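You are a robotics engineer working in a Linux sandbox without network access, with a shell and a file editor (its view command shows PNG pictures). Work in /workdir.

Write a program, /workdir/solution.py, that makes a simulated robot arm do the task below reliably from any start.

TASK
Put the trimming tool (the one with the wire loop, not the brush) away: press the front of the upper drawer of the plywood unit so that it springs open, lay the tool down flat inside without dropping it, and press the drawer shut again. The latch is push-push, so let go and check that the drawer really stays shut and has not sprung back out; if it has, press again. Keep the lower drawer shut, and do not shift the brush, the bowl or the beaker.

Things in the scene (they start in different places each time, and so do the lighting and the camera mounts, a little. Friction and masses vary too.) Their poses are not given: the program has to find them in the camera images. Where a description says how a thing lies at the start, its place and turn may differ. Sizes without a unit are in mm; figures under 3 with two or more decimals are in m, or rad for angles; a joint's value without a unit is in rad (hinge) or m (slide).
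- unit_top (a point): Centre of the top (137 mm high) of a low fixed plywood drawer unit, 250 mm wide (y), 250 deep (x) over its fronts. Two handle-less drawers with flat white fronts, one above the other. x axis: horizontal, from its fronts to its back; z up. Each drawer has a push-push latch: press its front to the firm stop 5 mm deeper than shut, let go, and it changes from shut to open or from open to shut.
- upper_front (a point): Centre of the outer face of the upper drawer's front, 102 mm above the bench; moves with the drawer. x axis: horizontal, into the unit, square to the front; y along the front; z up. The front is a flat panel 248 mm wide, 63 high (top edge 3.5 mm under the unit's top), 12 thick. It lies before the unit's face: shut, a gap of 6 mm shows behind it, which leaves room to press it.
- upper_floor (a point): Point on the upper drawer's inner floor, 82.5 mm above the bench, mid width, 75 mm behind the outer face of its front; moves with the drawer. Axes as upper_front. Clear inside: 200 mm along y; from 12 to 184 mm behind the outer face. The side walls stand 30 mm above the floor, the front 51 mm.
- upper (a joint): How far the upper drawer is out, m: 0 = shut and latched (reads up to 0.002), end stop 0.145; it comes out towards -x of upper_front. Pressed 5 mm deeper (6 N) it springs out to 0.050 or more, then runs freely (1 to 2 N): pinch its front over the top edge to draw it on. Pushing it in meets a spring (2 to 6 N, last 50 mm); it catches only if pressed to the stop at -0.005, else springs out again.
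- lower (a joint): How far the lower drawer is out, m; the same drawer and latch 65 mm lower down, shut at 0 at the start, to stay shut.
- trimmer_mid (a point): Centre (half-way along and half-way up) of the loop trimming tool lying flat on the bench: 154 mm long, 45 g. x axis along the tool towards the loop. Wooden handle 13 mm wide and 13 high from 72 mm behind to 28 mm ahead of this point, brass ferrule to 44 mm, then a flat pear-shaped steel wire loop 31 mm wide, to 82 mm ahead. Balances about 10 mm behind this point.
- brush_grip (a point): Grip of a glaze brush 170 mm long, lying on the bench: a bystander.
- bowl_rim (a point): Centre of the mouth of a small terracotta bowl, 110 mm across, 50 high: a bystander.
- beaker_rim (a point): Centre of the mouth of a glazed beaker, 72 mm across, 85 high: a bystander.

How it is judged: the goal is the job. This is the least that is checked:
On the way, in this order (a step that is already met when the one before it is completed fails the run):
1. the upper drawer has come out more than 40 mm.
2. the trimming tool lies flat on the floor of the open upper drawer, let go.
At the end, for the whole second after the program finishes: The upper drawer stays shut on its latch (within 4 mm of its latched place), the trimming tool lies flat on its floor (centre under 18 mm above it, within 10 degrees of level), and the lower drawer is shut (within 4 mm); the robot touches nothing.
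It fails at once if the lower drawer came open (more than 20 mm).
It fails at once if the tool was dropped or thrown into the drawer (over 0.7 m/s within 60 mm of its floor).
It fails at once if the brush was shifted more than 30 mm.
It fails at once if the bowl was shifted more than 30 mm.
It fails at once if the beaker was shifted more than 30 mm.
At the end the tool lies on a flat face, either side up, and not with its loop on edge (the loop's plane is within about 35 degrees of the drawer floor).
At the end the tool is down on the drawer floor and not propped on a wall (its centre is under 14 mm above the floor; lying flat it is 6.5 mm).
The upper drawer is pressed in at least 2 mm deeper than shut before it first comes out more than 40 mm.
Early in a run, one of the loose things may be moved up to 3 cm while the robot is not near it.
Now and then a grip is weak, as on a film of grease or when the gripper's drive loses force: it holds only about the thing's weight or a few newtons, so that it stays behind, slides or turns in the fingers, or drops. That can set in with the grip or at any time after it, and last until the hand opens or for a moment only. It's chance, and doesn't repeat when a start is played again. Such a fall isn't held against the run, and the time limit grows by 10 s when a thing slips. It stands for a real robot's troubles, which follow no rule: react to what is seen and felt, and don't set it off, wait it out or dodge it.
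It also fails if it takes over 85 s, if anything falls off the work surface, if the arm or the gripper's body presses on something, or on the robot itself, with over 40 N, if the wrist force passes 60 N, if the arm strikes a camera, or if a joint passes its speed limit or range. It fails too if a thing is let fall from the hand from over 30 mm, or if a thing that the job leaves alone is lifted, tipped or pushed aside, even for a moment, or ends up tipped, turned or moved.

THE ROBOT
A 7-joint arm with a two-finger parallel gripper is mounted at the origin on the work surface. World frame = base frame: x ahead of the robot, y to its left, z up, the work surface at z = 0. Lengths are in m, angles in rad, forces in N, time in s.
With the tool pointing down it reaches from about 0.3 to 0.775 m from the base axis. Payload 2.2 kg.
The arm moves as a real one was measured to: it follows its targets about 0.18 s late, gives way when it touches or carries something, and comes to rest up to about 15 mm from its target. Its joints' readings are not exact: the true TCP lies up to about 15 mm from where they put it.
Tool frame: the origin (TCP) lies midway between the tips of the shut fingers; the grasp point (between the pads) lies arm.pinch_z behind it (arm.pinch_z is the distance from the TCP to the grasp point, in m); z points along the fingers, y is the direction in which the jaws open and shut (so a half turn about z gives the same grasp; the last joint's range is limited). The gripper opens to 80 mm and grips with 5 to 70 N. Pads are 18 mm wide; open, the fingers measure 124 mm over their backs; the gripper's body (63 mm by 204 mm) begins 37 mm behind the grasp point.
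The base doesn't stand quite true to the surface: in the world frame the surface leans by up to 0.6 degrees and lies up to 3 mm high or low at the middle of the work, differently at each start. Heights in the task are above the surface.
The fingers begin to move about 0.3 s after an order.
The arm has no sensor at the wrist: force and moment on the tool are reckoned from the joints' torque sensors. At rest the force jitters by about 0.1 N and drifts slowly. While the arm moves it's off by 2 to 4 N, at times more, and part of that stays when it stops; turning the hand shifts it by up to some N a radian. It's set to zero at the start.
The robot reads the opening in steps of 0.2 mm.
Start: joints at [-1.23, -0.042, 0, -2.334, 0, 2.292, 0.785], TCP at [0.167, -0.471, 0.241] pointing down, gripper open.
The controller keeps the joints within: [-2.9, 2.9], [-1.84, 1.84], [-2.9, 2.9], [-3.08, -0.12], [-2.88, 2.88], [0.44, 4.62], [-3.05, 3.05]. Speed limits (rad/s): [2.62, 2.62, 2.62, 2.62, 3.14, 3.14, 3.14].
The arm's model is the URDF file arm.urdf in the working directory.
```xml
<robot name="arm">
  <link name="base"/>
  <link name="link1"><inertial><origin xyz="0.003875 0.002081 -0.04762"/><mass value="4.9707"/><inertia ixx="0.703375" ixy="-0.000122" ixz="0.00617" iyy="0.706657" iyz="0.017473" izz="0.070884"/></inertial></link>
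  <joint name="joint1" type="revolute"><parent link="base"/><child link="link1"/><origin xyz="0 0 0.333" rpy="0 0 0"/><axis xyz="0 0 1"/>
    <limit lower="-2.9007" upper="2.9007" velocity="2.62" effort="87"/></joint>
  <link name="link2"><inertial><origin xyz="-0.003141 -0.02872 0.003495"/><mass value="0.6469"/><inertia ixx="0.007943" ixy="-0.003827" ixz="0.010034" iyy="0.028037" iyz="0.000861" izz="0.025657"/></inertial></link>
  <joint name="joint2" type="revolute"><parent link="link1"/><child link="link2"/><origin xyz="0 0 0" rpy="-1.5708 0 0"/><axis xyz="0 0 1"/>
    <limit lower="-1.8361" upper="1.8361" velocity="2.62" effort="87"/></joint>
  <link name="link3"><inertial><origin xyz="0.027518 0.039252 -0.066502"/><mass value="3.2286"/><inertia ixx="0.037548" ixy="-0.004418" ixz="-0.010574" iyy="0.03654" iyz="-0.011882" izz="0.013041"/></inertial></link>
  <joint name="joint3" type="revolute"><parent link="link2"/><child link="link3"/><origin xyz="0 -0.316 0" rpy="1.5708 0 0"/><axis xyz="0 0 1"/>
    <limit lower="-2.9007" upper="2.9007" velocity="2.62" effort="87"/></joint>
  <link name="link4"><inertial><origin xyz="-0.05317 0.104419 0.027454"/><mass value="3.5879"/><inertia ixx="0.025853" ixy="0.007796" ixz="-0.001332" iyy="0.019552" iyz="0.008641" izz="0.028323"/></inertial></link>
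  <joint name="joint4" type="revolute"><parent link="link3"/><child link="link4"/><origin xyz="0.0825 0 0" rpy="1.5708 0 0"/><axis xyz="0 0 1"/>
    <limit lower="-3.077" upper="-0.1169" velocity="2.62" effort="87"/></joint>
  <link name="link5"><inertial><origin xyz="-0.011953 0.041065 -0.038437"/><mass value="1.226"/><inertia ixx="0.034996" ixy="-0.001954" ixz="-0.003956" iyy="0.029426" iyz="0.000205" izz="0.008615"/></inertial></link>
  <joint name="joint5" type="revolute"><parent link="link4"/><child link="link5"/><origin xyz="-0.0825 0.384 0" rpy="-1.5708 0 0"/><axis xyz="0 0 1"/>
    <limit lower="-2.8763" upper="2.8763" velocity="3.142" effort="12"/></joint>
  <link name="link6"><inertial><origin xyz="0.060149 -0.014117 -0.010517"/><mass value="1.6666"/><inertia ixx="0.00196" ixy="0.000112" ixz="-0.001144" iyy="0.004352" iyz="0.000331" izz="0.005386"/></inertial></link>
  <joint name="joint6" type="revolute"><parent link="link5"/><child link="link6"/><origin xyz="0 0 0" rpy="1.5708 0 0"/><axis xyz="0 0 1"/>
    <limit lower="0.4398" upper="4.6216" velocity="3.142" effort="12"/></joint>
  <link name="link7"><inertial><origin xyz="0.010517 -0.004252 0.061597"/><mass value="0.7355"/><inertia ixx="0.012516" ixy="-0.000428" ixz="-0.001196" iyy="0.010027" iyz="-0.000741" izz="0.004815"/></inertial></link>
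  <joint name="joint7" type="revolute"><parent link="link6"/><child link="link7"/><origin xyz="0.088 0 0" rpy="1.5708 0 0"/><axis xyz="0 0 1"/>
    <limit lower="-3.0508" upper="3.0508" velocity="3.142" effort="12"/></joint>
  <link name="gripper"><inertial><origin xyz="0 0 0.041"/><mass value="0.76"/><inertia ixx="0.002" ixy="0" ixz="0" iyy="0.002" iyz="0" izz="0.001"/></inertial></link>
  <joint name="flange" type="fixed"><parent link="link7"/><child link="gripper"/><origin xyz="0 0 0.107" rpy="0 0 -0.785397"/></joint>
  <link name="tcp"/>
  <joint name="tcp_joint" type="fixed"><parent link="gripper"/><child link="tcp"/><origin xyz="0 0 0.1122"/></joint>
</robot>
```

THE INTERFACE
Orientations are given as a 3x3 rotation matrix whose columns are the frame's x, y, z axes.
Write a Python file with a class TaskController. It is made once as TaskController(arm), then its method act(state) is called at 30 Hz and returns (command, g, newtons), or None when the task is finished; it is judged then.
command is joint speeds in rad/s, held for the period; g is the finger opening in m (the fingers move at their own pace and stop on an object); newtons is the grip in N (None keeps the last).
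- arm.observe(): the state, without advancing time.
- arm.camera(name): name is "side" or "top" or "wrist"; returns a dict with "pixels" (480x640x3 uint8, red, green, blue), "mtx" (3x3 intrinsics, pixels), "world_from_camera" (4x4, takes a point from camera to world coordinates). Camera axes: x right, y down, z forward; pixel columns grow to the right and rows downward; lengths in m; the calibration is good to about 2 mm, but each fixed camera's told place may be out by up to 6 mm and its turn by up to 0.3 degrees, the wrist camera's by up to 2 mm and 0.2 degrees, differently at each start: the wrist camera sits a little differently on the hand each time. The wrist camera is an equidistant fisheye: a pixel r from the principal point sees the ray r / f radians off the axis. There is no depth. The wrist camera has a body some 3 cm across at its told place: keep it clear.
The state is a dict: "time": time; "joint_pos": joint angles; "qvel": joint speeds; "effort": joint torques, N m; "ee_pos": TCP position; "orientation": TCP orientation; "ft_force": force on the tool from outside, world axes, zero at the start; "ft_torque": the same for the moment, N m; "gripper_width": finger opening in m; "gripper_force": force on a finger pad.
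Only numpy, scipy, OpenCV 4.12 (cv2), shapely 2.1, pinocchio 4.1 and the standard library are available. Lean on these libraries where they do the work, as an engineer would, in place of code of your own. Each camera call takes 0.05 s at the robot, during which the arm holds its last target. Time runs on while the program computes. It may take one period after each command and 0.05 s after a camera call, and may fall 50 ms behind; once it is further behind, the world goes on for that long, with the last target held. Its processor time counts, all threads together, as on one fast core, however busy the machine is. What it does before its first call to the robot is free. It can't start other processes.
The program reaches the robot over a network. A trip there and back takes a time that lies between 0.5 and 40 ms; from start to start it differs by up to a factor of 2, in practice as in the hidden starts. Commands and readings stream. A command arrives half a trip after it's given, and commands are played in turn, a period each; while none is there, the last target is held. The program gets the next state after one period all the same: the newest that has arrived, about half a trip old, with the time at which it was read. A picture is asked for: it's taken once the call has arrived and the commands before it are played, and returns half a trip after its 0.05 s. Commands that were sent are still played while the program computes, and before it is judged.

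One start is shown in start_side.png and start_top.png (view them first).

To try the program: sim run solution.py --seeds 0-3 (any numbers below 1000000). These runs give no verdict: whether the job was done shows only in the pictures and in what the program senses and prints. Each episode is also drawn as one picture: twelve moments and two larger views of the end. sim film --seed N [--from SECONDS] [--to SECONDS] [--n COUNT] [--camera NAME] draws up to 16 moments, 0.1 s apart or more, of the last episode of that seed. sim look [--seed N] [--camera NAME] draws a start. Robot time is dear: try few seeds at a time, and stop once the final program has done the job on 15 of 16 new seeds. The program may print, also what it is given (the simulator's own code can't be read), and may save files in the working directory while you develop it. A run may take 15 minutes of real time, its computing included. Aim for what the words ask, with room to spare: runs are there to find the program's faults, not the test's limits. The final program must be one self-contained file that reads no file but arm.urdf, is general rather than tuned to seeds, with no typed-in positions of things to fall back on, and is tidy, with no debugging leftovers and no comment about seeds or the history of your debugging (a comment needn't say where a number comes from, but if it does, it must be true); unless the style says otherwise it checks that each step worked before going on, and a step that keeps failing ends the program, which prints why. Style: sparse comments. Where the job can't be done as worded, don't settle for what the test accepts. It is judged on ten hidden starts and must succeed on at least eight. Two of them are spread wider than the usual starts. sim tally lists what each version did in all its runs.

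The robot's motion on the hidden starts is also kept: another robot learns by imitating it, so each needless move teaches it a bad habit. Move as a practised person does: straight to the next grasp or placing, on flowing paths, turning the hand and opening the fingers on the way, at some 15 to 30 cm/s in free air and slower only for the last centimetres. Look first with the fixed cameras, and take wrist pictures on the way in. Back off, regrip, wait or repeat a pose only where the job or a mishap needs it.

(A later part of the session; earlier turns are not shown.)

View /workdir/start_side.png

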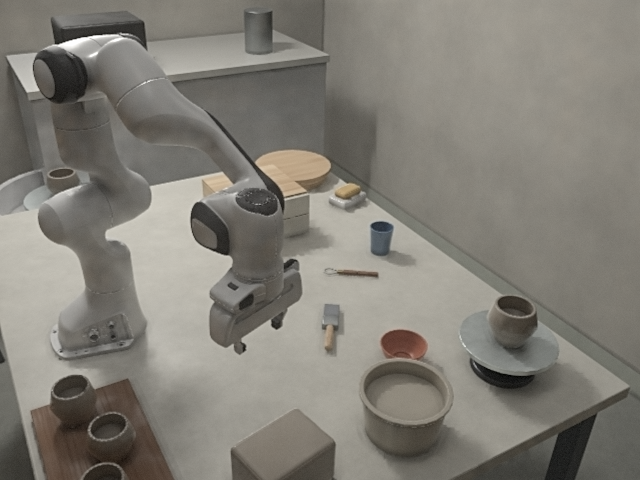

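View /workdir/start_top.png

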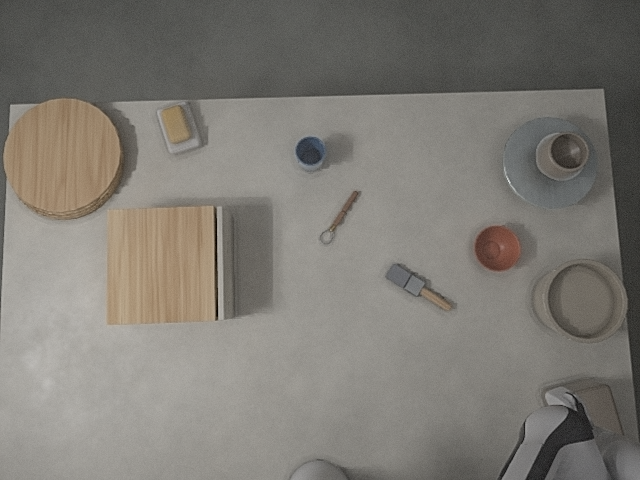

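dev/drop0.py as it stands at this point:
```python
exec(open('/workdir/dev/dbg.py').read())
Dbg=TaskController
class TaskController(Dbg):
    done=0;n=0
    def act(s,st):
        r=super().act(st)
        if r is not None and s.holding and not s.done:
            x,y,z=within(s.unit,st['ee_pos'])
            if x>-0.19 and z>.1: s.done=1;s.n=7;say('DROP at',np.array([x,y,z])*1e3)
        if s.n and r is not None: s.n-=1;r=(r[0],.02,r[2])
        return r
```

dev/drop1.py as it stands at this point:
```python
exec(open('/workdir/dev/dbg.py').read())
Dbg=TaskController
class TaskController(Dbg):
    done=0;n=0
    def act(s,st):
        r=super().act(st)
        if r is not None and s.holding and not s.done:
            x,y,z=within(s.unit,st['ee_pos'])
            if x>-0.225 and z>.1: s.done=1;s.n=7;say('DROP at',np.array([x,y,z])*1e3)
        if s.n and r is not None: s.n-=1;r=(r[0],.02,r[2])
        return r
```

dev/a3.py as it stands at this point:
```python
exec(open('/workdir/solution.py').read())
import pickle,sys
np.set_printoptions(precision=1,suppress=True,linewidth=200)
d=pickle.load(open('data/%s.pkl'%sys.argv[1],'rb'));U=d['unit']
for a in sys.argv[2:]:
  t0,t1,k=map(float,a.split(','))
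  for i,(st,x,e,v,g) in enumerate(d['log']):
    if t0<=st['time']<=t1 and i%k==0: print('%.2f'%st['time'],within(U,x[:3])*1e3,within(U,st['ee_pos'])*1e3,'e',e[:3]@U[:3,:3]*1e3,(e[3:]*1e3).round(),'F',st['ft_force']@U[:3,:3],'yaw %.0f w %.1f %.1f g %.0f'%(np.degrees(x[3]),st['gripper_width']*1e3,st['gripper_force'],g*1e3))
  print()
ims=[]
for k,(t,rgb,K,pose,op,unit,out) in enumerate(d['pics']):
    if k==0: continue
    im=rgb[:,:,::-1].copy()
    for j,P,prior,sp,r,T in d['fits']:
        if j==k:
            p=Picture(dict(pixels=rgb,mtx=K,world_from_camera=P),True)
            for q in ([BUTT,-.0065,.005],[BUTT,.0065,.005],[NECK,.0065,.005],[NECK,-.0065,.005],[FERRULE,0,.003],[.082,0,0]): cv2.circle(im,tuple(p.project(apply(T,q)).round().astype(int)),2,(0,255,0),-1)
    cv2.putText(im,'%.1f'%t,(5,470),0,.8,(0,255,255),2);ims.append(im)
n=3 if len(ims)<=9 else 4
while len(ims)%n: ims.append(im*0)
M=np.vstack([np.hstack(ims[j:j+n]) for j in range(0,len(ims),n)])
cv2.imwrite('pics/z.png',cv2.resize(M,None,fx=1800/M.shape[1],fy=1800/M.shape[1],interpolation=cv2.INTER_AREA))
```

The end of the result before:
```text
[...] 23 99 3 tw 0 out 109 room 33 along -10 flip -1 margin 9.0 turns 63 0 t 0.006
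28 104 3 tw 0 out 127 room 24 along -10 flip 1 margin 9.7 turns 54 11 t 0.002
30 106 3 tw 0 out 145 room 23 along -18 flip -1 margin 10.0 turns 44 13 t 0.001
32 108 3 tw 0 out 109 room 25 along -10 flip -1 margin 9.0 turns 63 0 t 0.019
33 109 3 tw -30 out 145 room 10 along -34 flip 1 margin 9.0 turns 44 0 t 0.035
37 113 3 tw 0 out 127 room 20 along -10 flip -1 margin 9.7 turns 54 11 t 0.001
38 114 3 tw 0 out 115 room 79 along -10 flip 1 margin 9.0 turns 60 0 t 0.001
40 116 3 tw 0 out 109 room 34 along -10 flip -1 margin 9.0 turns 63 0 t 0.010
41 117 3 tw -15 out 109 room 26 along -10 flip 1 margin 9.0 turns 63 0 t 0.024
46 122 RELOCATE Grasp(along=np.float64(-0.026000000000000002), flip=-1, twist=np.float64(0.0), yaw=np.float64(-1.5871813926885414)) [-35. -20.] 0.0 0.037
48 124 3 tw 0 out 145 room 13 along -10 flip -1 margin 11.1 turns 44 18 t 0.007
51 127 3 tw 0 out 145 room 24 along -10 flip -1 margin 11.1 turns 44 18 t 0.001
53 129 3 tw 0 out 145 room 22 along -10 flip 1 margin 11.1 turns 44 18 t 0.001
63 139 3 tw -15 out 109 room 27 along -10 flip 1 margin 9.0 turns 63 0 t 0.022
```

```bash
cd /workdir && grep -l "seed 10" dev/o?.txt; head -30 dev/o?.txt | grep -a -E "==>|DROP|seed"; (sim run dev/drop0.py --seeds 10 > dev/o0.txt 2>&1 &  sim run dev/drop1.py --seeds 11 > dev/o1.txt 2>&1; wait); cat dev/o0.txt dev/o1.txt | cut -c1-200
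```

```text
dev/o1.txt
==> dev/o0.txt <==
seed 8: ran (27.31 s, 0.07 s of it while the program computed)
    15.84 DROP at [-187.7   52.4  157.8]
seed 8 drawn, picture: /workdir/pics/film_48_8.png
==> dev/o1.txt <==
seed 10: ran (24.17 s, 0.08 s of it while the program computed)
    12.75 DROP at [-224.4  -78.   130.5]
seed 10 drawn, picture: /workdir/pics/film_49_10.png
==> dev/o2.txt <==
seed 11: ran (79.87 s, 0.17 s of it while the program computed)
    14.42 DROP at [-248.4 -147.1  155.7]
==> dev/o3.txt <==
seed 12: ran (38.42 s, 0.07 s of it while the program computed)
    18.77 DROP at [-209.4 -264.8  152. ]
seed 10: ran (20.66 s, 0.1 s of it while the program computed)
  peaks (forces smoothed over 0.04 s; joint_speed as a share of its limit): {'wrist_N': 14.18, 'joint_speed': 0.57}
  printed:
    2.84 unit [493.3  84.8   0.   79.2  -0. ] [499.   81.6   6.1  80.2   0.5]
    4.69 feel True at [ -9.5   0.7 118.6] F [12.4 -4.  -0.8]
    5.69 survey [  6.6 -19.2   0.   -0.    0. ] {'beaker': 0, 'bowl': 1, 'brush': 0}
    5.69 drawer 0.04899999999999986
    8.25 survey [-0.4 -0.3  0.  -0.   0. ] {'beaker': 0, 'bowl': 0, 'brush': 0}
    8.43 pick [-10.    1.    0.   48.4] room 23 out 107
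    9.50 fit_trimmer [ 543.3 -150.1   12.6   49.    -0. ] -> [ 545.  -147.7   15.7   48.9    0. ] 2
    10.45 fit_trimmer [ 545.  -147.7   15.7   48.9    0. ] -> [ 543.2 -146.7   15.    49.2   -0. ] 2
    11.83 gripped [ 537.2 -153.9   11.8] 0.012717 [-0.5 -0.3 -0.2]
    13.00 DROP at [-188.4  -63.6  156.6]
    13.20 fit_trimmer [10.   0.   3.5  0.  -0. ] -> [11.2  1.4  3.5  0.2 -0.2] 1
    13.8 s: the tool slipped out of the fingers; looking again
    15.48 fit_trimmer [496.8  61.7 105.1  12.6  -0. ] -> [492.1  60.7  98.9  12.5  -0. ] 2
    15.48 recovered True False [-21.3   2.9  92.8]
    17.96 feel True at [ -9.8  -1.1 121.2] F [12.3 -1.4 -3.4]
    19.26 drawer 0.0
    19.3 s: the tool is put away and the drawer stays shut
    slow [(0.0, 0.14)]
    saved r_493_085
seed 10 drawn, picture: /workdir/pics/film_52_10.png
1 run
seed 11: ran (46.16 s, 0.07 s of it while the program computed)
  peaks (forces smoothed over 0.04 s; joint_speed as a share of its limit): {'wrist_N': 16.43, 'joint_speed': 0.42}
  printed:
    2.95 unit [402.3 160.2   0.   75.8  -0. ] None
    3.89 unit [402.3 160.2   0.   75.8  -0. ] [419.8 157.3  -1.5  76.7   0.6]
    5.78 feel True at [ -7.4   0.3 119.7] F [16.2  0.9 -4.9]
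    6.78 survey [-8.6 25.3  0.  -0.1  0. ] {'beaker': 0, 'bowl': 0, 'brush': 0}
    6.78 drawer 0.049999999999999864
    9.31 feel True at [-138.9    3.4  116.8] F [-5.8 -0.5  2.9]
    9.57 survey [0.1 0.3 0.  0.1 0. ] {'beaker': 0, 'bowl': 0, 'brush': 1}
    9.76 pick [-10.    1.    0.  -99.1] room 51 out 145
    11.16 fit_trimmer [ 534.8 -188.2    5.   -99.3    0. ] -> [ 534.2 -190.4   10.4  -99.2   -0. ] 2
    11.88 fit_trimmer [ 534.2 -190.4   10.4  -99.2   -0. ] -> [ 532.8 -185.6    7.2  -98.5   -0. ] 2
    13.25 gripped [ 535.4 -176.2    5. ] 0.012874 [-1.1  0.5 -1.3]
    14.58 DROP at [-222.7 -125.5  156.7]
    15.25 fit_trimmer [10.   0.   3.5  0.  -0. ] -> [10.   0.   3.5  0.  -0. ] 0
    15.4 s: the tool slipped out of the fingers; looking again
    17.03 fit_trimmer [444.8 -27.9   5.    1.9  -0. ] -> [446.3 -27.6   8.2   1.7  -0. ] 2
    17.03 recovered False False [-174.5  -71.2    6.5]
    19.62 drawer 0.05261419357078398
    19.62 pick [-10.    1.    0.    1.7] room 18 out 53
    20.33 fit_trimmer [445.3 -28.6   5.    1.3  -0. ] -> [447.1 -28.    7.6   1.2  -0. ] 2
    21.28 fit_trimmer [447.1 -28.    7.6   1.2  -0. ] -> [443.9 -24.    5.1   2.2  -0. ] 2
    22.63 gripped [434.3 -24.5   2.3] 0.012874 [-0.4  0.2 -0.7]
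    24.57 feel True at [-292.7  -23.6    0.2] F [ -1.2  -8.3 -19.8]
    28.40 feel True at [-139.1    3.5  116.9] F [-17.3  -3.2   6.8]
    28.67 survey [ 3.1  1.6  0.  -1.   0. ] {'beaker': 0, 'bowl': 0, 'brush': 0}
    28.85 pick [-10.    1.    0.    0.8] room 39 out 145
    29.85 fit_trimmer [ 384.4 -138.1    5.     1.2   -0. ] -> [ 386.8 -137.5    6.8    1.2   -0. ] 2
    30.53 fit_trimmer [ 386.8 -137.5    6.8    1.2   -0. ] -> [ 384.9 -133.8    5.4    1.5   -0. ] 2
    31.88 gripped [ 375.4 -134.     2.1] 0.012874 [-0.5 -0.1 -0.3]
    32.3 s: the tool slipped out of the fingers; looking again
    34.01 fit_trimmer [ 384.2 -139.7    5.     1.2   -0. ] -> [ 386.  -139.6    8.     1.2   -0. ] 2
    34.01 recovered False False [-297.8  -40.3    6.5]
    34.01 pick [-10.    1.    0.    1.2] room 49 out 145
    34.33 fit_trimmer [ 384.9 -139.4    5.     1.3   -0. ] -> [ 386.9 -139.3    7.7    1.4   -0. ] 2
    35.04 fit_trimmer [ 386.9 -139.3    7.7    1.4   -0. ] -> [ 385.4 -136.6    4.9    1.5   -0. ] 2
    36.42 gripped [ 375.9 -137.3    2.1] 0.012874 [-0.5  0.4 -0.7]
    37.73 fit_trimmer [10.   0.   3.5  0.  -0. ] -> [ 9.8 -0.2  3.6 -0.1 -2. ] 1
    40.11 feel True at [-60.1   0.4  85.7] F [ 0.5 -1.6 -4.7]
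    41.04 fit_trimmer [411.1 110.   88.   58.7  -0. ] -> [412.  108.7  91.5  58.4   0.8] 2
    43.46 feel True at [ -5.7  -1.6 120.3] F [13.6  2.3 -2.6]
    44.76 drawer 0.0
    44.8 s: the tool is put away and the drawer stays shut
    slow [(0.0, 0.11), (15.9, 0.09), (17.0, 0.08), (19.6, 0.06)]
    saved r_402_160
seed 11 drawn, picture: /workdir/pics/film_53_11.png
1 run
```

```bash
cd /workdir && python dev/a3.py r_402_160 22.5,25,2 26.8,28.8,2 | cut -c1-220
```

View /workdir/pics/z.png

View /workdir/pics/film_52_10.png

```text
22.50 [-175.2  -55.6    1. ] [-175.3  -56.     1.7] e [ 0.1  0.5 -0.7] [-2.  2. -1.] F [ 0.8 -1.8  0.9] yaw 2 w 18.2 0.0 g 0
22.57 [-175.2  -55.6    1. ] [-175.3  -56.     1.7] e [ 0.1  0.4 -0.7] [-2.  2. -1.] F [ 0.1 -1.4  1.4] yaw 2 w 12.9 25.0 g 0
22.63 [-175.2  -55.6    1.5] [-175.3  -56.     1.7] e [ 0.1  0.4 -0.7] [-2.  2. -1.] F [ 0.3 -1.5  1.7] yaw 2 w 12.9 25.1 g 0
22.70 [-175.3  -55.6    5.1] [-175.3  -56.     1.7] e [ 0.1  0.4 -0.7] [-2.  2. -1.] F [ 0.4 -1.7  1.9] yaw 2 w 12.9 25.1 g 0
22.77 [-175.3  -55.6   10.9] [-175.3  -56.     1.7] e [ 0.1  0.4 -0.7] [-2.  2. -1.] F [ 0.3 -1.7  1.9] yaw 2 w 12.9 25.1 g 0
22.83 [-176.1  -55.4   17.3] [-175.3  -56.2    2. ] e [ 0.   0.7 -0.1] [-2.  3. -1.] F [ 1.  -1.7 -0.2] yaw 2 w 12.9 25.0 g 0
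22.90 [-180.5  -54.3   22.7] [-175.1  -57.2    3.9] e [-0.1  1.6  1.2] [-1.  5. -1.] F [-0.5 -1.9 -0.7] yaw 2 w 12.9 25.0 g 0
22.97 [-188.   -52.4   25.7] [-175.   -58.     7.7] e [-0.3  2.3  2.4] [-1.  5. -1.] F [-0.  -1.9 -0.8] yaw 2 w 12.9 25.0 g 0
23.03 [-198.1  -49.7   25.8] [-175.5  -58.1   12.9] e [-1.1  2.7  3. ] [-1.  5. -1.] F [ 0.6 -0.9 -0.1] yaw 2 w 12.9 25.0 g 0
23.10 [-210.   -46.5   25.7] [-178.2  -57.1   18. ] e [-2.2  2.7  3. ] [-1.  4. -1.] F [ 1.6 -2.5 -0.1] yaw 2 w 12.9 25.0 g 0
23.17 [-223.2  -43.    25.5] [-184.2  -55.2   21.4] e [-3.   2.6  2.7] [-1.  4. -1.] F [ 1.6 -1.8  1.2] yaw 2 w 12.9 25.0 g 0
23.23 [-236.9  -39.4   25.4] [-193.3  -52.1   23. ] e [-3.2  1.8  2.2] [-1.  2. -1.] F [ 2.2 -0.8  0.3] yaw 2 w 12.9 25.0 g 0
23.30 [-250.5  -35.8   25.3] [-204.8  -48.1   23.8] e [-3.   0.9  1.7] [-2. -1. -0.] F [ 1.6 -1.2 -0.4] yaw 2 w 12.9 8.0 g 0
23.37 [-263.3  -32.4   25.2] [-217.8  -44.4   24.5] e [-2.7  0.4  1. ] [-1. -2.  1.] F [ 2.1 -1.1 -0.5] yaw 2 w 12.9 8.0 g 0
23.43 [-274.6  -29.4   23.3] [-231.5  -40.8   25. ] e [-2.3  0.3  0.4] [-1. -1.  1.] F [ 0.7 -2.2  1.1] yaw 2 w 12.9 8.0 g 0
23.50 [-283.8  -26.9   19.1] [-245.   -37.4   25.4] e [-2.1  0.5 -0. ] [-0.  1.  2.] F [ 0.2 -0.4 -0. ] yaw 2 w 12.9 8.0 g 0
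23.57 [-290.2  -25.2   14.6] [-257.9  -34.2   25.2] e [-2.   0.7 -0.1] [-0.  2.  2.] F [ 1.  -1.1  0.6] yaw 2 w 12.9 8.0 g 0
23.63 [-293.1  -24.4   11.6] [-269.3  -31.2   23.7] e [-2.1  0.7 -0.5] [0. 2. 2.] F [ 1.7 -1.2  0.6] yaw 2 w 12.9 8.0 g 0
23.70 [-293.2  -24.4   10.7] [-278.6  -28.4   21.1] e [-2.1  0.5 -1.4] [0. 2. 3.] F [ 0.2 -1.2  0.2] yaw 2 w 12.9 8.0 g 0
23.77 [-293.2  -24.4    9.7] [-285.3  -26.2   17.9] e [-2.2  0.2 -2.2] [-0.  1.  3.] F [-0.6  0.3 -0.4] yaw 2 w 12.9 8.0 g 0
23.83 [-293.2  -24.4    8.6] [-288.9  -24.8   15.4] e [-2.3 -0.2 -2.6] [-1. -1.  3.] F [-0.5 -0.9 -0.6] yaw 2 w 12.9 8.0 g 0
23.90 [-293.1  -24.4    7.4] [-290.2  -23.9   13.8] e [-2.2 -0.7 -2.5] [-1. -2.  3.] F [-0.  -1.3 -0.2] yaw 2 w 12.9 8.0 g 0
23.97 [-293.1  -24.4    6.1] [-290.8  -23.3   12.3] e [-2.1 -1.2 -2.2] [-1. -2.  2.] F [ 0.5 -1.4 -0.3] yaw 2 w 12.9 8.0 g 0
24.03 [-293.1  -24.3    4.8] [-291.3  -22.8   10.6] e [-1.8 -1.6 -1.8] [-1. -2.  1.] F [ 0.5 -1.   0.6] yaw 2 w 12.9 8.0 g 0
24.10 [-293.1  -24.3    3.5] [-291.8  -22.6    8.9] e [-1.3 -1.8 -1.2] [-1. -2.  0.] F [ 0.6 -0.8 -0.1] yaw 2 w 12.9 8.0 g 0
24.17 [-293.1  -24.3    2.2] [-292.3  -22.6    7.2] e [-0.9 -1.8 -0.8] [-1. -2.  1.] F [ 0.8 -1.1  0.5] yaw 2 w 12.9 8.0 g 0
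24.23 [-293.1  -24.3    0.9] [-292.6  -22.8    5.7] e [-0.6 -1.6 -0.5] [-1. -2.  2.] F [ 1.1 -1.3  0.3] yaw 2 w 12.9 8.0 g 0
24.30 [-293.1  -24.3   -0.4] [-292.6  -23.1    4.4] e [-0.5 -1.2 -0.5] [-1. -2.  2.] F [ 1.1 -0.8  0.9] yaw 2 w 12.9 8.0 g 0
24.37 [-293.   -24.3   -1.8] [-292.6  -23.4    3.2] e [-0.5 -1.  -0.7] [-1. -2.  2.] F [ 1.2 -0.4  1. ] yaw 2 w 12.9 8.0 g 0
24.43 [-293.   -24.3   -3.1] [-292.6  -23.5    2.1] e [-0.4 -0.8 -0.9] [-1. -2.  2.] F [ 0.8 -0.7  1. ] yaw 2 w 12.9 8.0 g 0
24.50 [-293.   -24.3   -4.4] [-292.6  -23.6    1.1] e [-0.4 -0.8 -1.2] [-1. -2.  2.] F [ 0.6 -0.4  1.1] yaw 2 w 12.9 8.0 g 0
24.57 [-293.   -24.3   -4.7] [-292.6  -23.6    0.2] e [-0.4 -0.7 -1.6] [-1. -1.  2.] F [ 1.2  6.8 19.9] yaw 2 w 12.9 12.7 g 34
24.63 [-293.   -24.3   -2.7] [-292.6  -23.7    0.2] e [-0.4 -0.6 -3. ] [-0. -1.  2.] F [0.4 2.6 7.9] yaw 2 w 12.9 10.2 g 34
24.70 [-293.1  -24.3   -0.7] [-292.6  -23.7    0.2] e [-0.4 -0.6 -4.3] [-0. -1.  2.] F [0.5 2.8 7.8] yaw 2 w 12.9 10.2 g 34
24.77 [-293.1  -24.3   -0.3] [-292.7  -23.7    0.3] e [-0.4 -0.6 -4.4] [-0. -1.  2.] F [0.4 2.3 5.1] yaw 2 w 12.9 9.8 g 34
24.83 [-293.1  -24.3   -0.3] [-292.6  -23.7    0.3] e [-0.4 -0.6 -3. ] [-0. -1.  2.] F [0.3 1.9 4. ] yaw 2 w 12.9 9.5 g 34
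24.90 [-293.1  -24.3   -0.3] [-292.7  -23.7    0.3] e [-0.4 -0.6 -1.6] [-0. -1.  2.] F [0.4 1.3 3.7] yaw 2 w 12.9 9.5 g 34
24.97 [-293.1  -24.3   -0.3] [-292.3  -23.7    0.3] e [-0.8 -0.6 -0.9] [-1. -1.  1.] F [2.6 0.4 3.8] yaw 2 w 16.3 1.5 g 34

26.83 [-46.5   0.  118. ] [-47.5   2.2 122.2] e [ 0.7 -2.3  1.1] [-1. -2. -1.] F [ 0.5 -1.2  0.3] yaw -13 w 34.1 0.0 g 0
26.90 [-46.5   0.  118. ] [-46.8   2.2 119.2] e [ 0.1 -2.3  0.7] [-1. -1.  1.] F [-0.2 -1.2 -0.3] yaw -13 w 34.1 0.0 g 0
26.97 [-46.5   0.  118. ] [-46.2   2.2 118.3] e [-0.3 -2.2  0.4] [-2. -0.  3.] F [ 0.1 -1.3  0.1] yaw -13 w 30.6 0.0 g 0
27.03 [-46.5   0.  118. ] [-46.    2.  118.1] e [-0.5 -2.   0.2] [-2.  0.  3.] F [ 0.1 -1.1  0.4] yaw -13 w 24.8 0.0 g 0
27.10 [-46.5   0.  118. ] [-46.2   1.8 118. ] e [-0.3 -1.8  0. ] [-2.  1.  4.] F [ 0.1 -1.   0.4] yaw -13 w 18.2 0.0 g 0
27.17 [-46.5   0.  118. ] [-46.4   1.6 118. ] e [-0.2 -1.6  0. ] [-2.  1.  4.] F [-4.5 -2.3  1.7] yaw -13 w 11.9 21.9 g 0
27.23 [-47.1   0.  118. ] [-46.4   1.6 118. ] e [-0.1 -1.6 -0. ] [-2.  1.  4.] F [-0.3  0.6  2.4] yaw -13 w 11.9 25.0 g 0
27.30 [-51.   0. 118.] [-46.4   1.6 118. ] e [-0.1 -1.6 -0. ] [-2.  1.  4.] F [-0.5  0.6  2.4] yaw -13 w 11.9 25.0 g 0
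27.37 [-57.7   0.  118. ] [-46.4   1.6 118. ] e [-0.1 -1.6 -0. ] [-2.  1.  4.] F [0.5 0.9 2.3] yaw -13 w 11.9 25.0 g 0
27.43 [-66.5   0.  118. ] [-46.7   1.6 118. ] e [-0.9 -1.6 -0. ] [-2.  1.  5.] F [1.5 2.5 4.4] yaw -13 w 11.9 25.0 g 0
27.50 [-76.7   0.  118. ] [-48.3   1.6 118. ] e [-2.7 -1.6  0. ] [-2.  1.  4.] F [2.6 0.7 1.8] yaw -13 w 11.9 25.0 g 0
27.57 [-87.6   0.  118. ] [-52.5   1.7 117.9] e [-4.5 -1.7  0.1] [-2.  2.  2.] F [2.5 1.9 1.2] yaw -13 w 11.9 25.0 g 0
27.63 [-98.7   0.  118. ] [-59.5   1.8 117.9] e [-5.6 -1.9  0.2] [-2.  2.  2.] F [1.7 2.2 2.7] yaw -13 w 11.9 25.0 g 0
27.70 [-109.2    0.   118. ] [-68.7   2.  117.7] e [-6.  -2.1  0.3] [-2.  2.  2.] F [3.5 1.1 2.1] yaw -13 w 11.9 25.0 g 0
27.77 [-118.6    0.   118. ] [-79.5   2.3 117.6] e [-5.8 -2.4  0.4] [-1.  1.  2.] F [3.4 3.2 1.5] yaw -13 w 11.9 25.0 g 0
27.83 [-126.3    0.   118. ] [-90.7   2.5 117.5] e [-5.3 -2.6  0.6] [-1. -1.  2.] F [2.3 2.5 1.1] yaw -13 w 11.9 25.0 g 0
27.90 [-131.7    0.   118. ] [-101.7    2.7  117.3] e [-4.7 -2.9  0.7] [-1. -2.  3.] F [2.9 2.7 2.8] yaw -13 w 11.9 25.0 g 0
27.97 [-134.4    0.   118. ] [-111.5    3.   117.2] e [-4.3 -3.1  0.8] [-1. -2.  3.] F [1.7 3.2 2.5] yaw -13 w 11.9 25.0 g 0
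28.03 [-136.4    0.   118. ] [-119.7    3.1  117.1] e [-4.1 -3.2  0.9] [-1. -2.  3.] F [1.1 2.4 2.4] yaw -13 w 11.9 25.0 g 0
28.10 [-138.4    0.   118. ] [-125.6    3.3  117.1] e [-3.9 -3.3  1. ] [-1. -3.  3.] F [1.2 2.3 2.8] yaw -13 w 11.9 25.0 g 0
28.17 [-140.4    0.   118. ] [-129.6    3.3  117. ] e [-3.4 -3.4  1. ] [-1. -3.  3.] F [1.1 2.9 2.4] yaw -13 w 11.9 25.0 g 0
28.23 [-142.4    0.   118. ] [-132.7    3.4  117. ] e [-2.9 -3.4  1. ] [-1. -3.  3.] F [1.6 3.3 2.9] yaw -13 w 11.9 25.0 g 0
28.30 [-144.4    0.   118. ] [-135.5    3.4  116.9] e [-2.3 -3.5  1.1] [-1. -3.  3.] F [1.9 3.2 3.5] yaw -13 w 11.9 25.0 g 0
28.37 [-146.4    0.   118. ] [-138.1    3.5  116.9] e [-1.7 -3.5  1.1] [-1. -3.  3.] F [2.1 3.3 3. ] yaw -13 w 11.9 25.0 g 0
28.43 [-144.6    0.   118. ] [-138.8    3.5  116.9] e [-3.1 -3.5  1.1] [-2. -1.  1.] F [2.7 3.7 1.6] yaw -13 w 11.9 25.1 g 34
28.50 [-141.3    0.   118. ] [-138.9    3.5  116.9] e [-5.  -3.5  1.1] [-2. -1.  1.] F [6.6 4.3 2. ] yaw -13 w 11.9 25.1 g 34
28.57 [-139.5    0.   118. ] [-138.8    3.5  116.9] e [-6.4 -3.5  1.1] [-1. -1.  1.] F [3.1 3.2 1.8] yaw -13 w 11.9 25.1 g 34
28.63 [-139.5    0.   118. ] [-138.8    3.5  116.9] e [-5.4 -3.5  1.1] [-1. -1.  1.] F [2.3 2.8 1.6] yaw -13 w 11.9 25.1 g 34
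28.78 [-139.5    0.   118. ] [-138.8    3.2  117.1] e [-3.  -3.2  0.9] [-1. -0.  1.] F [1.1 0.7 1.2] yaw -13 w 14.1 0.0 g 34
```

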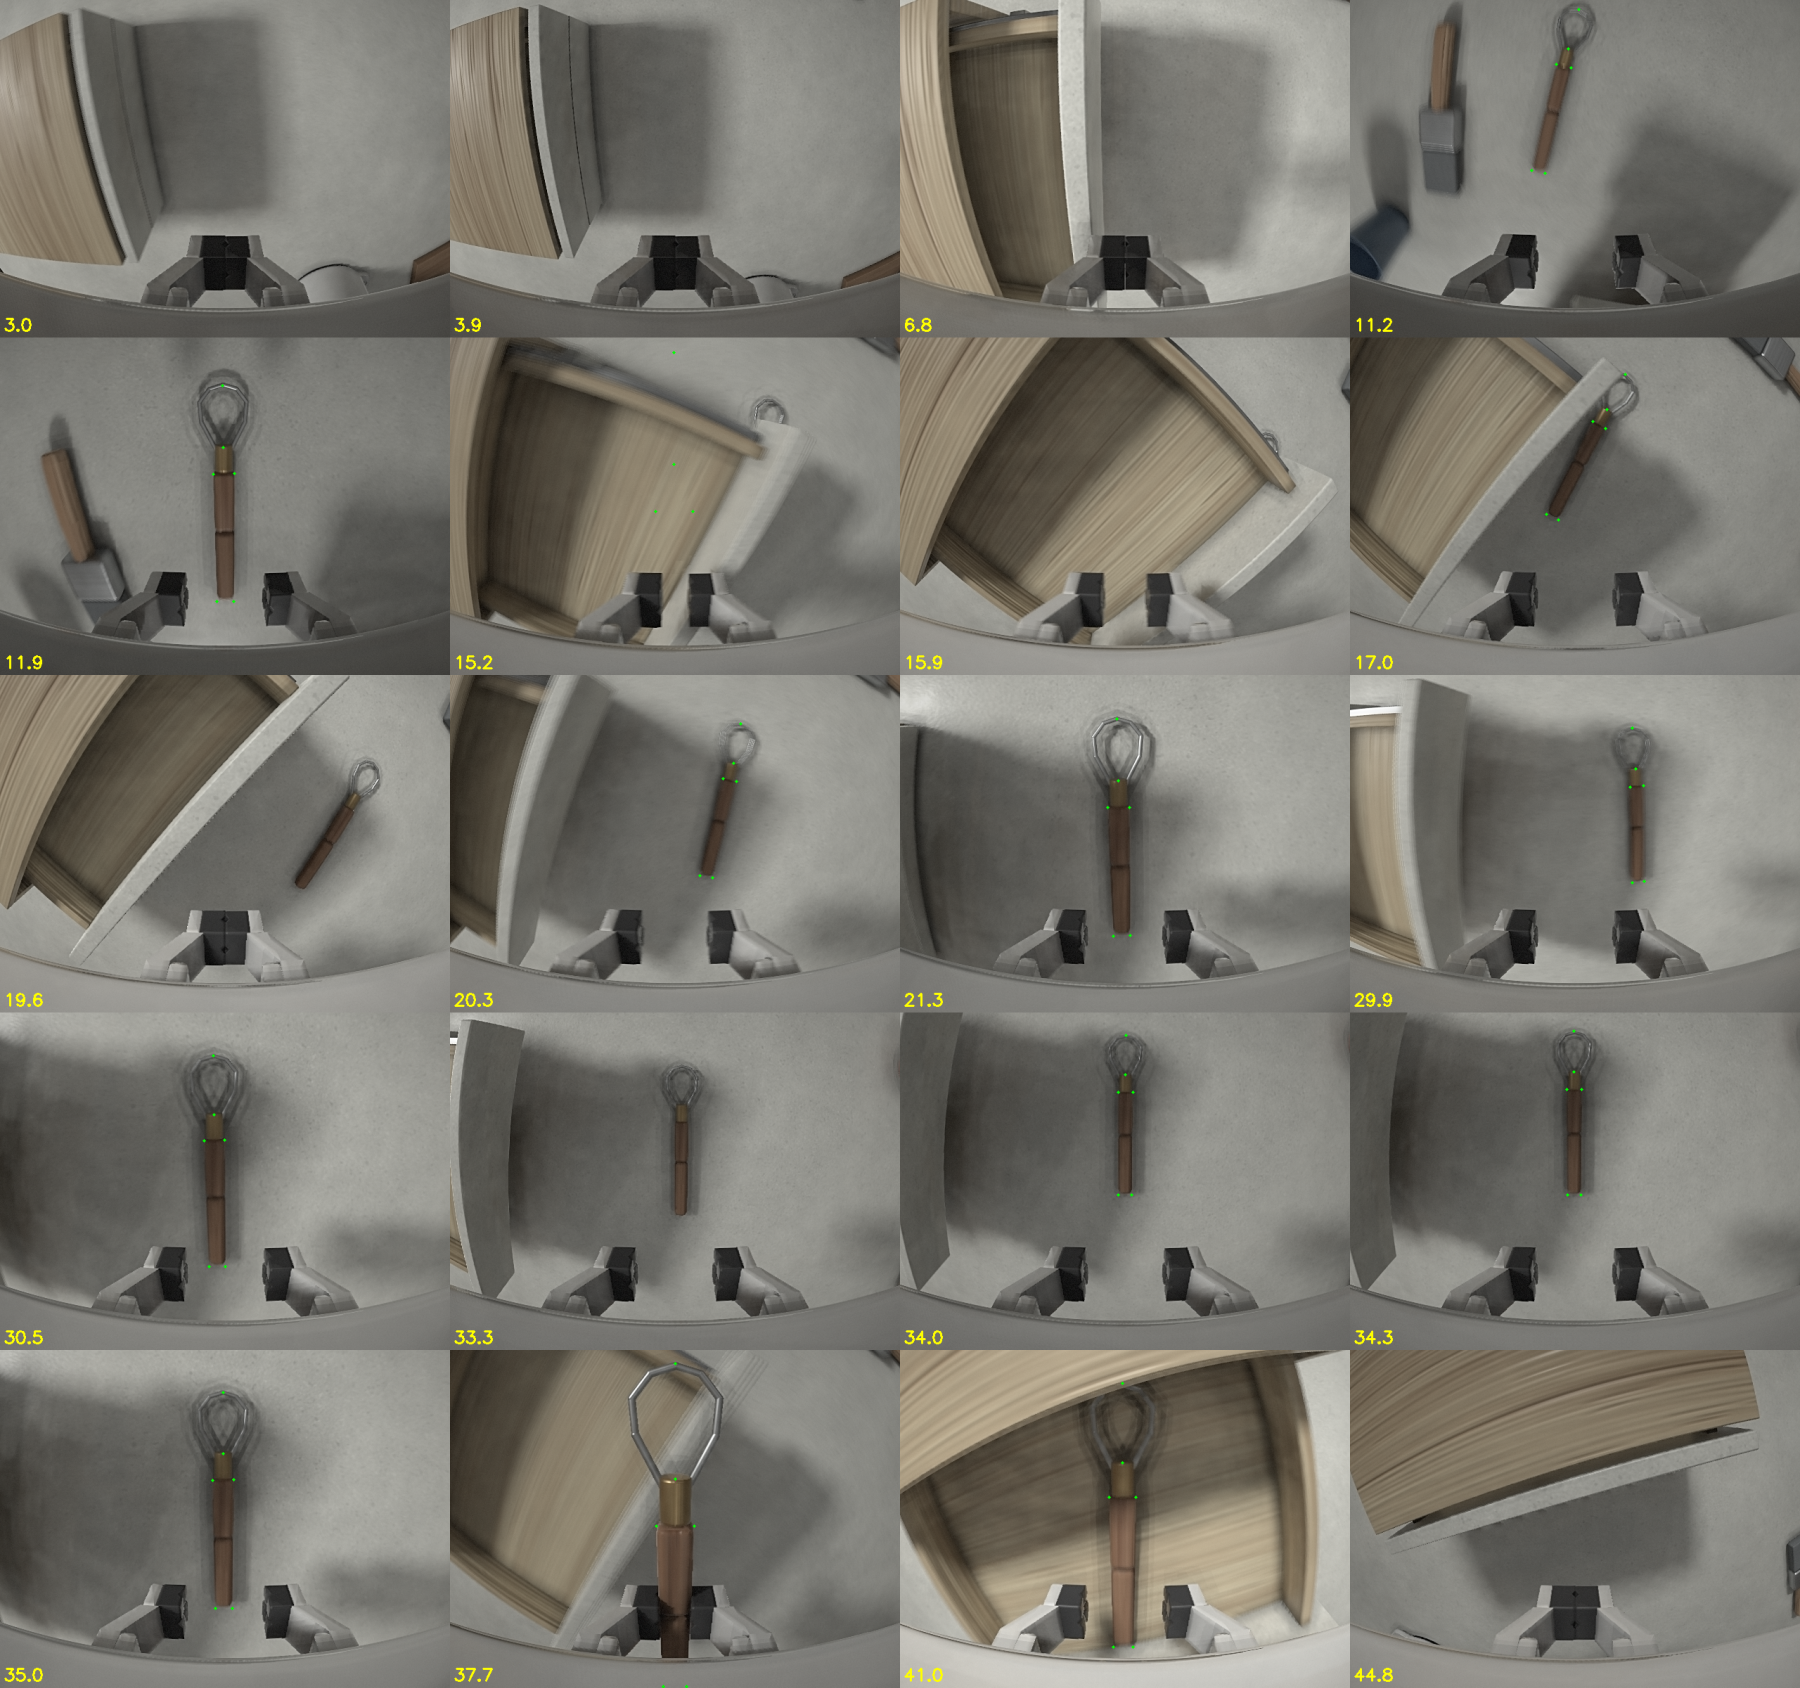

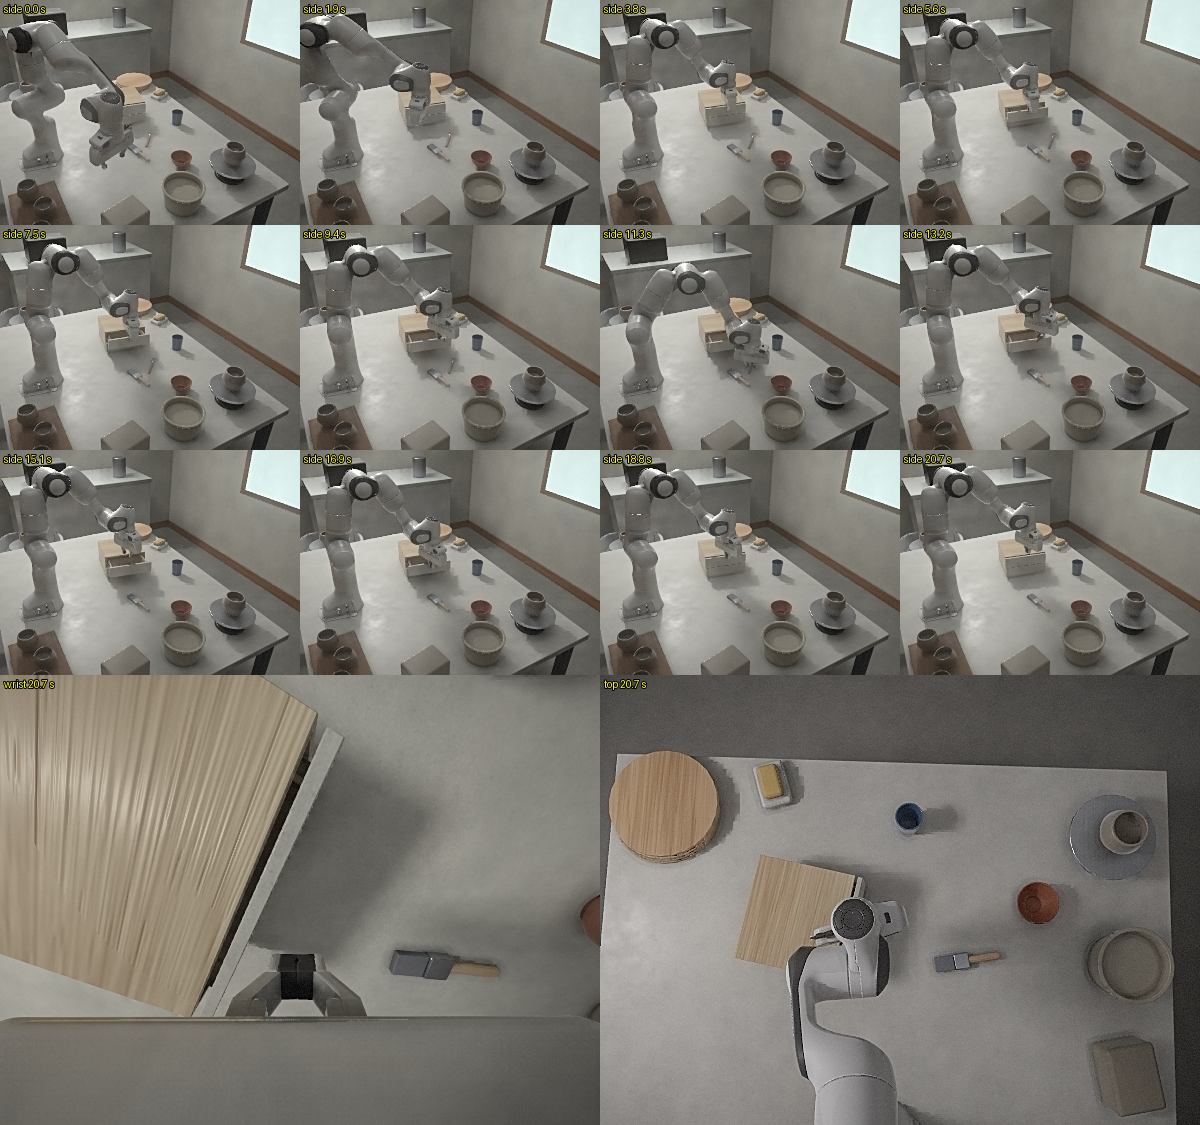

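```bash
cd /workdir && cat > dev/t16.py <<'E'
exec(open('/workdir/solution.py').read())
import pickle,glob,sys
np.set_printoptions(precision=2,suppress=True,linewidth=200)
_al=align
def align(*a):
    T,sh=_al(*a);align.sh=sh;align.T=T;return T,sh
for n in sorted(glob.glob('data/r_*')):
  d=pickle.load(open(n,'rb'))
  t,rgb,K,pose,op,U,_=d['pics'][1];p=Picture(dict(pixels=rgb,mtx=K,world_from_camera=pose),True,op)
  T=fit_unit(p,U)
  L=[l for l in d['log'] if l[0]['time']<=t][-3:];v=(L[-1][0]['ee_pos']-L[0][0]['ee_pos'])/(2*DT)
  print(n[7:14],round(t,1),T is not None,within(U,align.T[:3,3])*1e3,within(d['unit'],align.T[:3,3])*1e3,align.sh,'v',np.linalg.norm(v).round(2),within(U,pose[:3,3])*1e3)
E
python dev/t16.py
```

```text
402_160 3.0 False [  5.06 -17.44  -2.05] [ 1.89  0.23 -0.48] [0.45 1.   1.   0.   0.75 1.  ] v 0.2 [-104.57  -64.14  330.46]
430_148 3.0 True [ -4.65 -15.92   4.48] [-0.28 -0.   -0.  ] [1.   1.   0.9  1.   0.75 0.92] v 0.2 [-103.41  -56.59  330.48]
481_267 3.1 False [0. 0. 0.] [0. 0. 0.] [0. 0. 0. 0. 0. 0.] v 0.15 [-513.12  -64.29  166.23]
482_186 3.1 True [-2.44 -6.12  4.42] [ 0.54  0.   -0.  ] [1.  1.  1.  1.  0.5 1. ] v 0.22 [-128.46  -51.53  332.23]
483_186 4.0 False [0. 0. 0.] [0. 0. 0.] [0. 0. 0. 0. 0. 0.] v 0.14 [-320.26 -210.72  168.76]
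484_246 3.5 True [  0.05 -12.25  10.39] [-0.71 -0.    0.  ] [1.   1.   1.   1.   0.58 1.  ] v 0.19 [-102.69  -48.49  333.69]
493_085 2.8 True [-2.05 -6.15  6.12] [ 0.51 -0.   -0.  ] [1.   1.   0.9  1.   0.75 1.  ] v 0.21 [-102.72  -49.4   331.96]
500_203 4.1 False [0. 0. 0.] [0. 0. 0.] [0. 0. 0. 0. 0. 0.] v 0.14 [-205.58 -216.65  171.34]
515_151 3.2 True [-8.65 -4.18  4.39] [-1.49  0.   -0.  ] [0.95 1.   0.95 1.   0.42 0.92] v 0.19 [-94.34 -31.53 333.58]
523_136 2.4 False [0. 0. 0.] [ 0.45 17.37 -1.61] [0. 0. 0. 0. 0. 0.] v 0.29 [-371.76  -21.62  269.74]
541_190 1.8 False [0. 0. 0.] [-7.28 -0.52 -6.99] [0. 0. 0. 0. 0. 0.] v 0.32 [-524.09   31.72  275.3 ]
542_258 3.7 True [ -0.93 -12.37   5.54] [0.64 0.   0.  ] [1. 1. 1. 1. 0. 1.] v 0.18 [-93.84 -35.57 330.91]
548_223 3.5 True [  2.09 -11.68   8.83] [ 0.89 -0.    0.  ] [1.   1.   1.   1.   0.67 1.  ] v 0.18 [-97.01 -50.76 331.46]
563_139 3.9 False [0. 0. 0.] [0. 0. 0.] [0. 0. 0. 0. 0. 0.] v 0.15 [-365.26  -30.93  169.47]
566_159 3.2 True [ 0.21 -4.24  7.6 ] [0.09 0.   0.  ] [1.   1.   1.   1.   0.42 1.  ] v 0.22 [-128.22  -41.42  333.01]
634_123 3.2 True [ -2.91 -20.57   7.15] [0. 0. 0.] [0.95 0.95 0.9  1.   0.   0.83] v 0.21 [-107.98   -9.92  331.94]
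635_060 2.5 False [-1.98 -0.13 -1.06] [ 8.88 14.65 -7.9 ] [0.   0.   0.   0.65 0.   0.  ] v 0.29 [-280.03  142.41  270.47]
```

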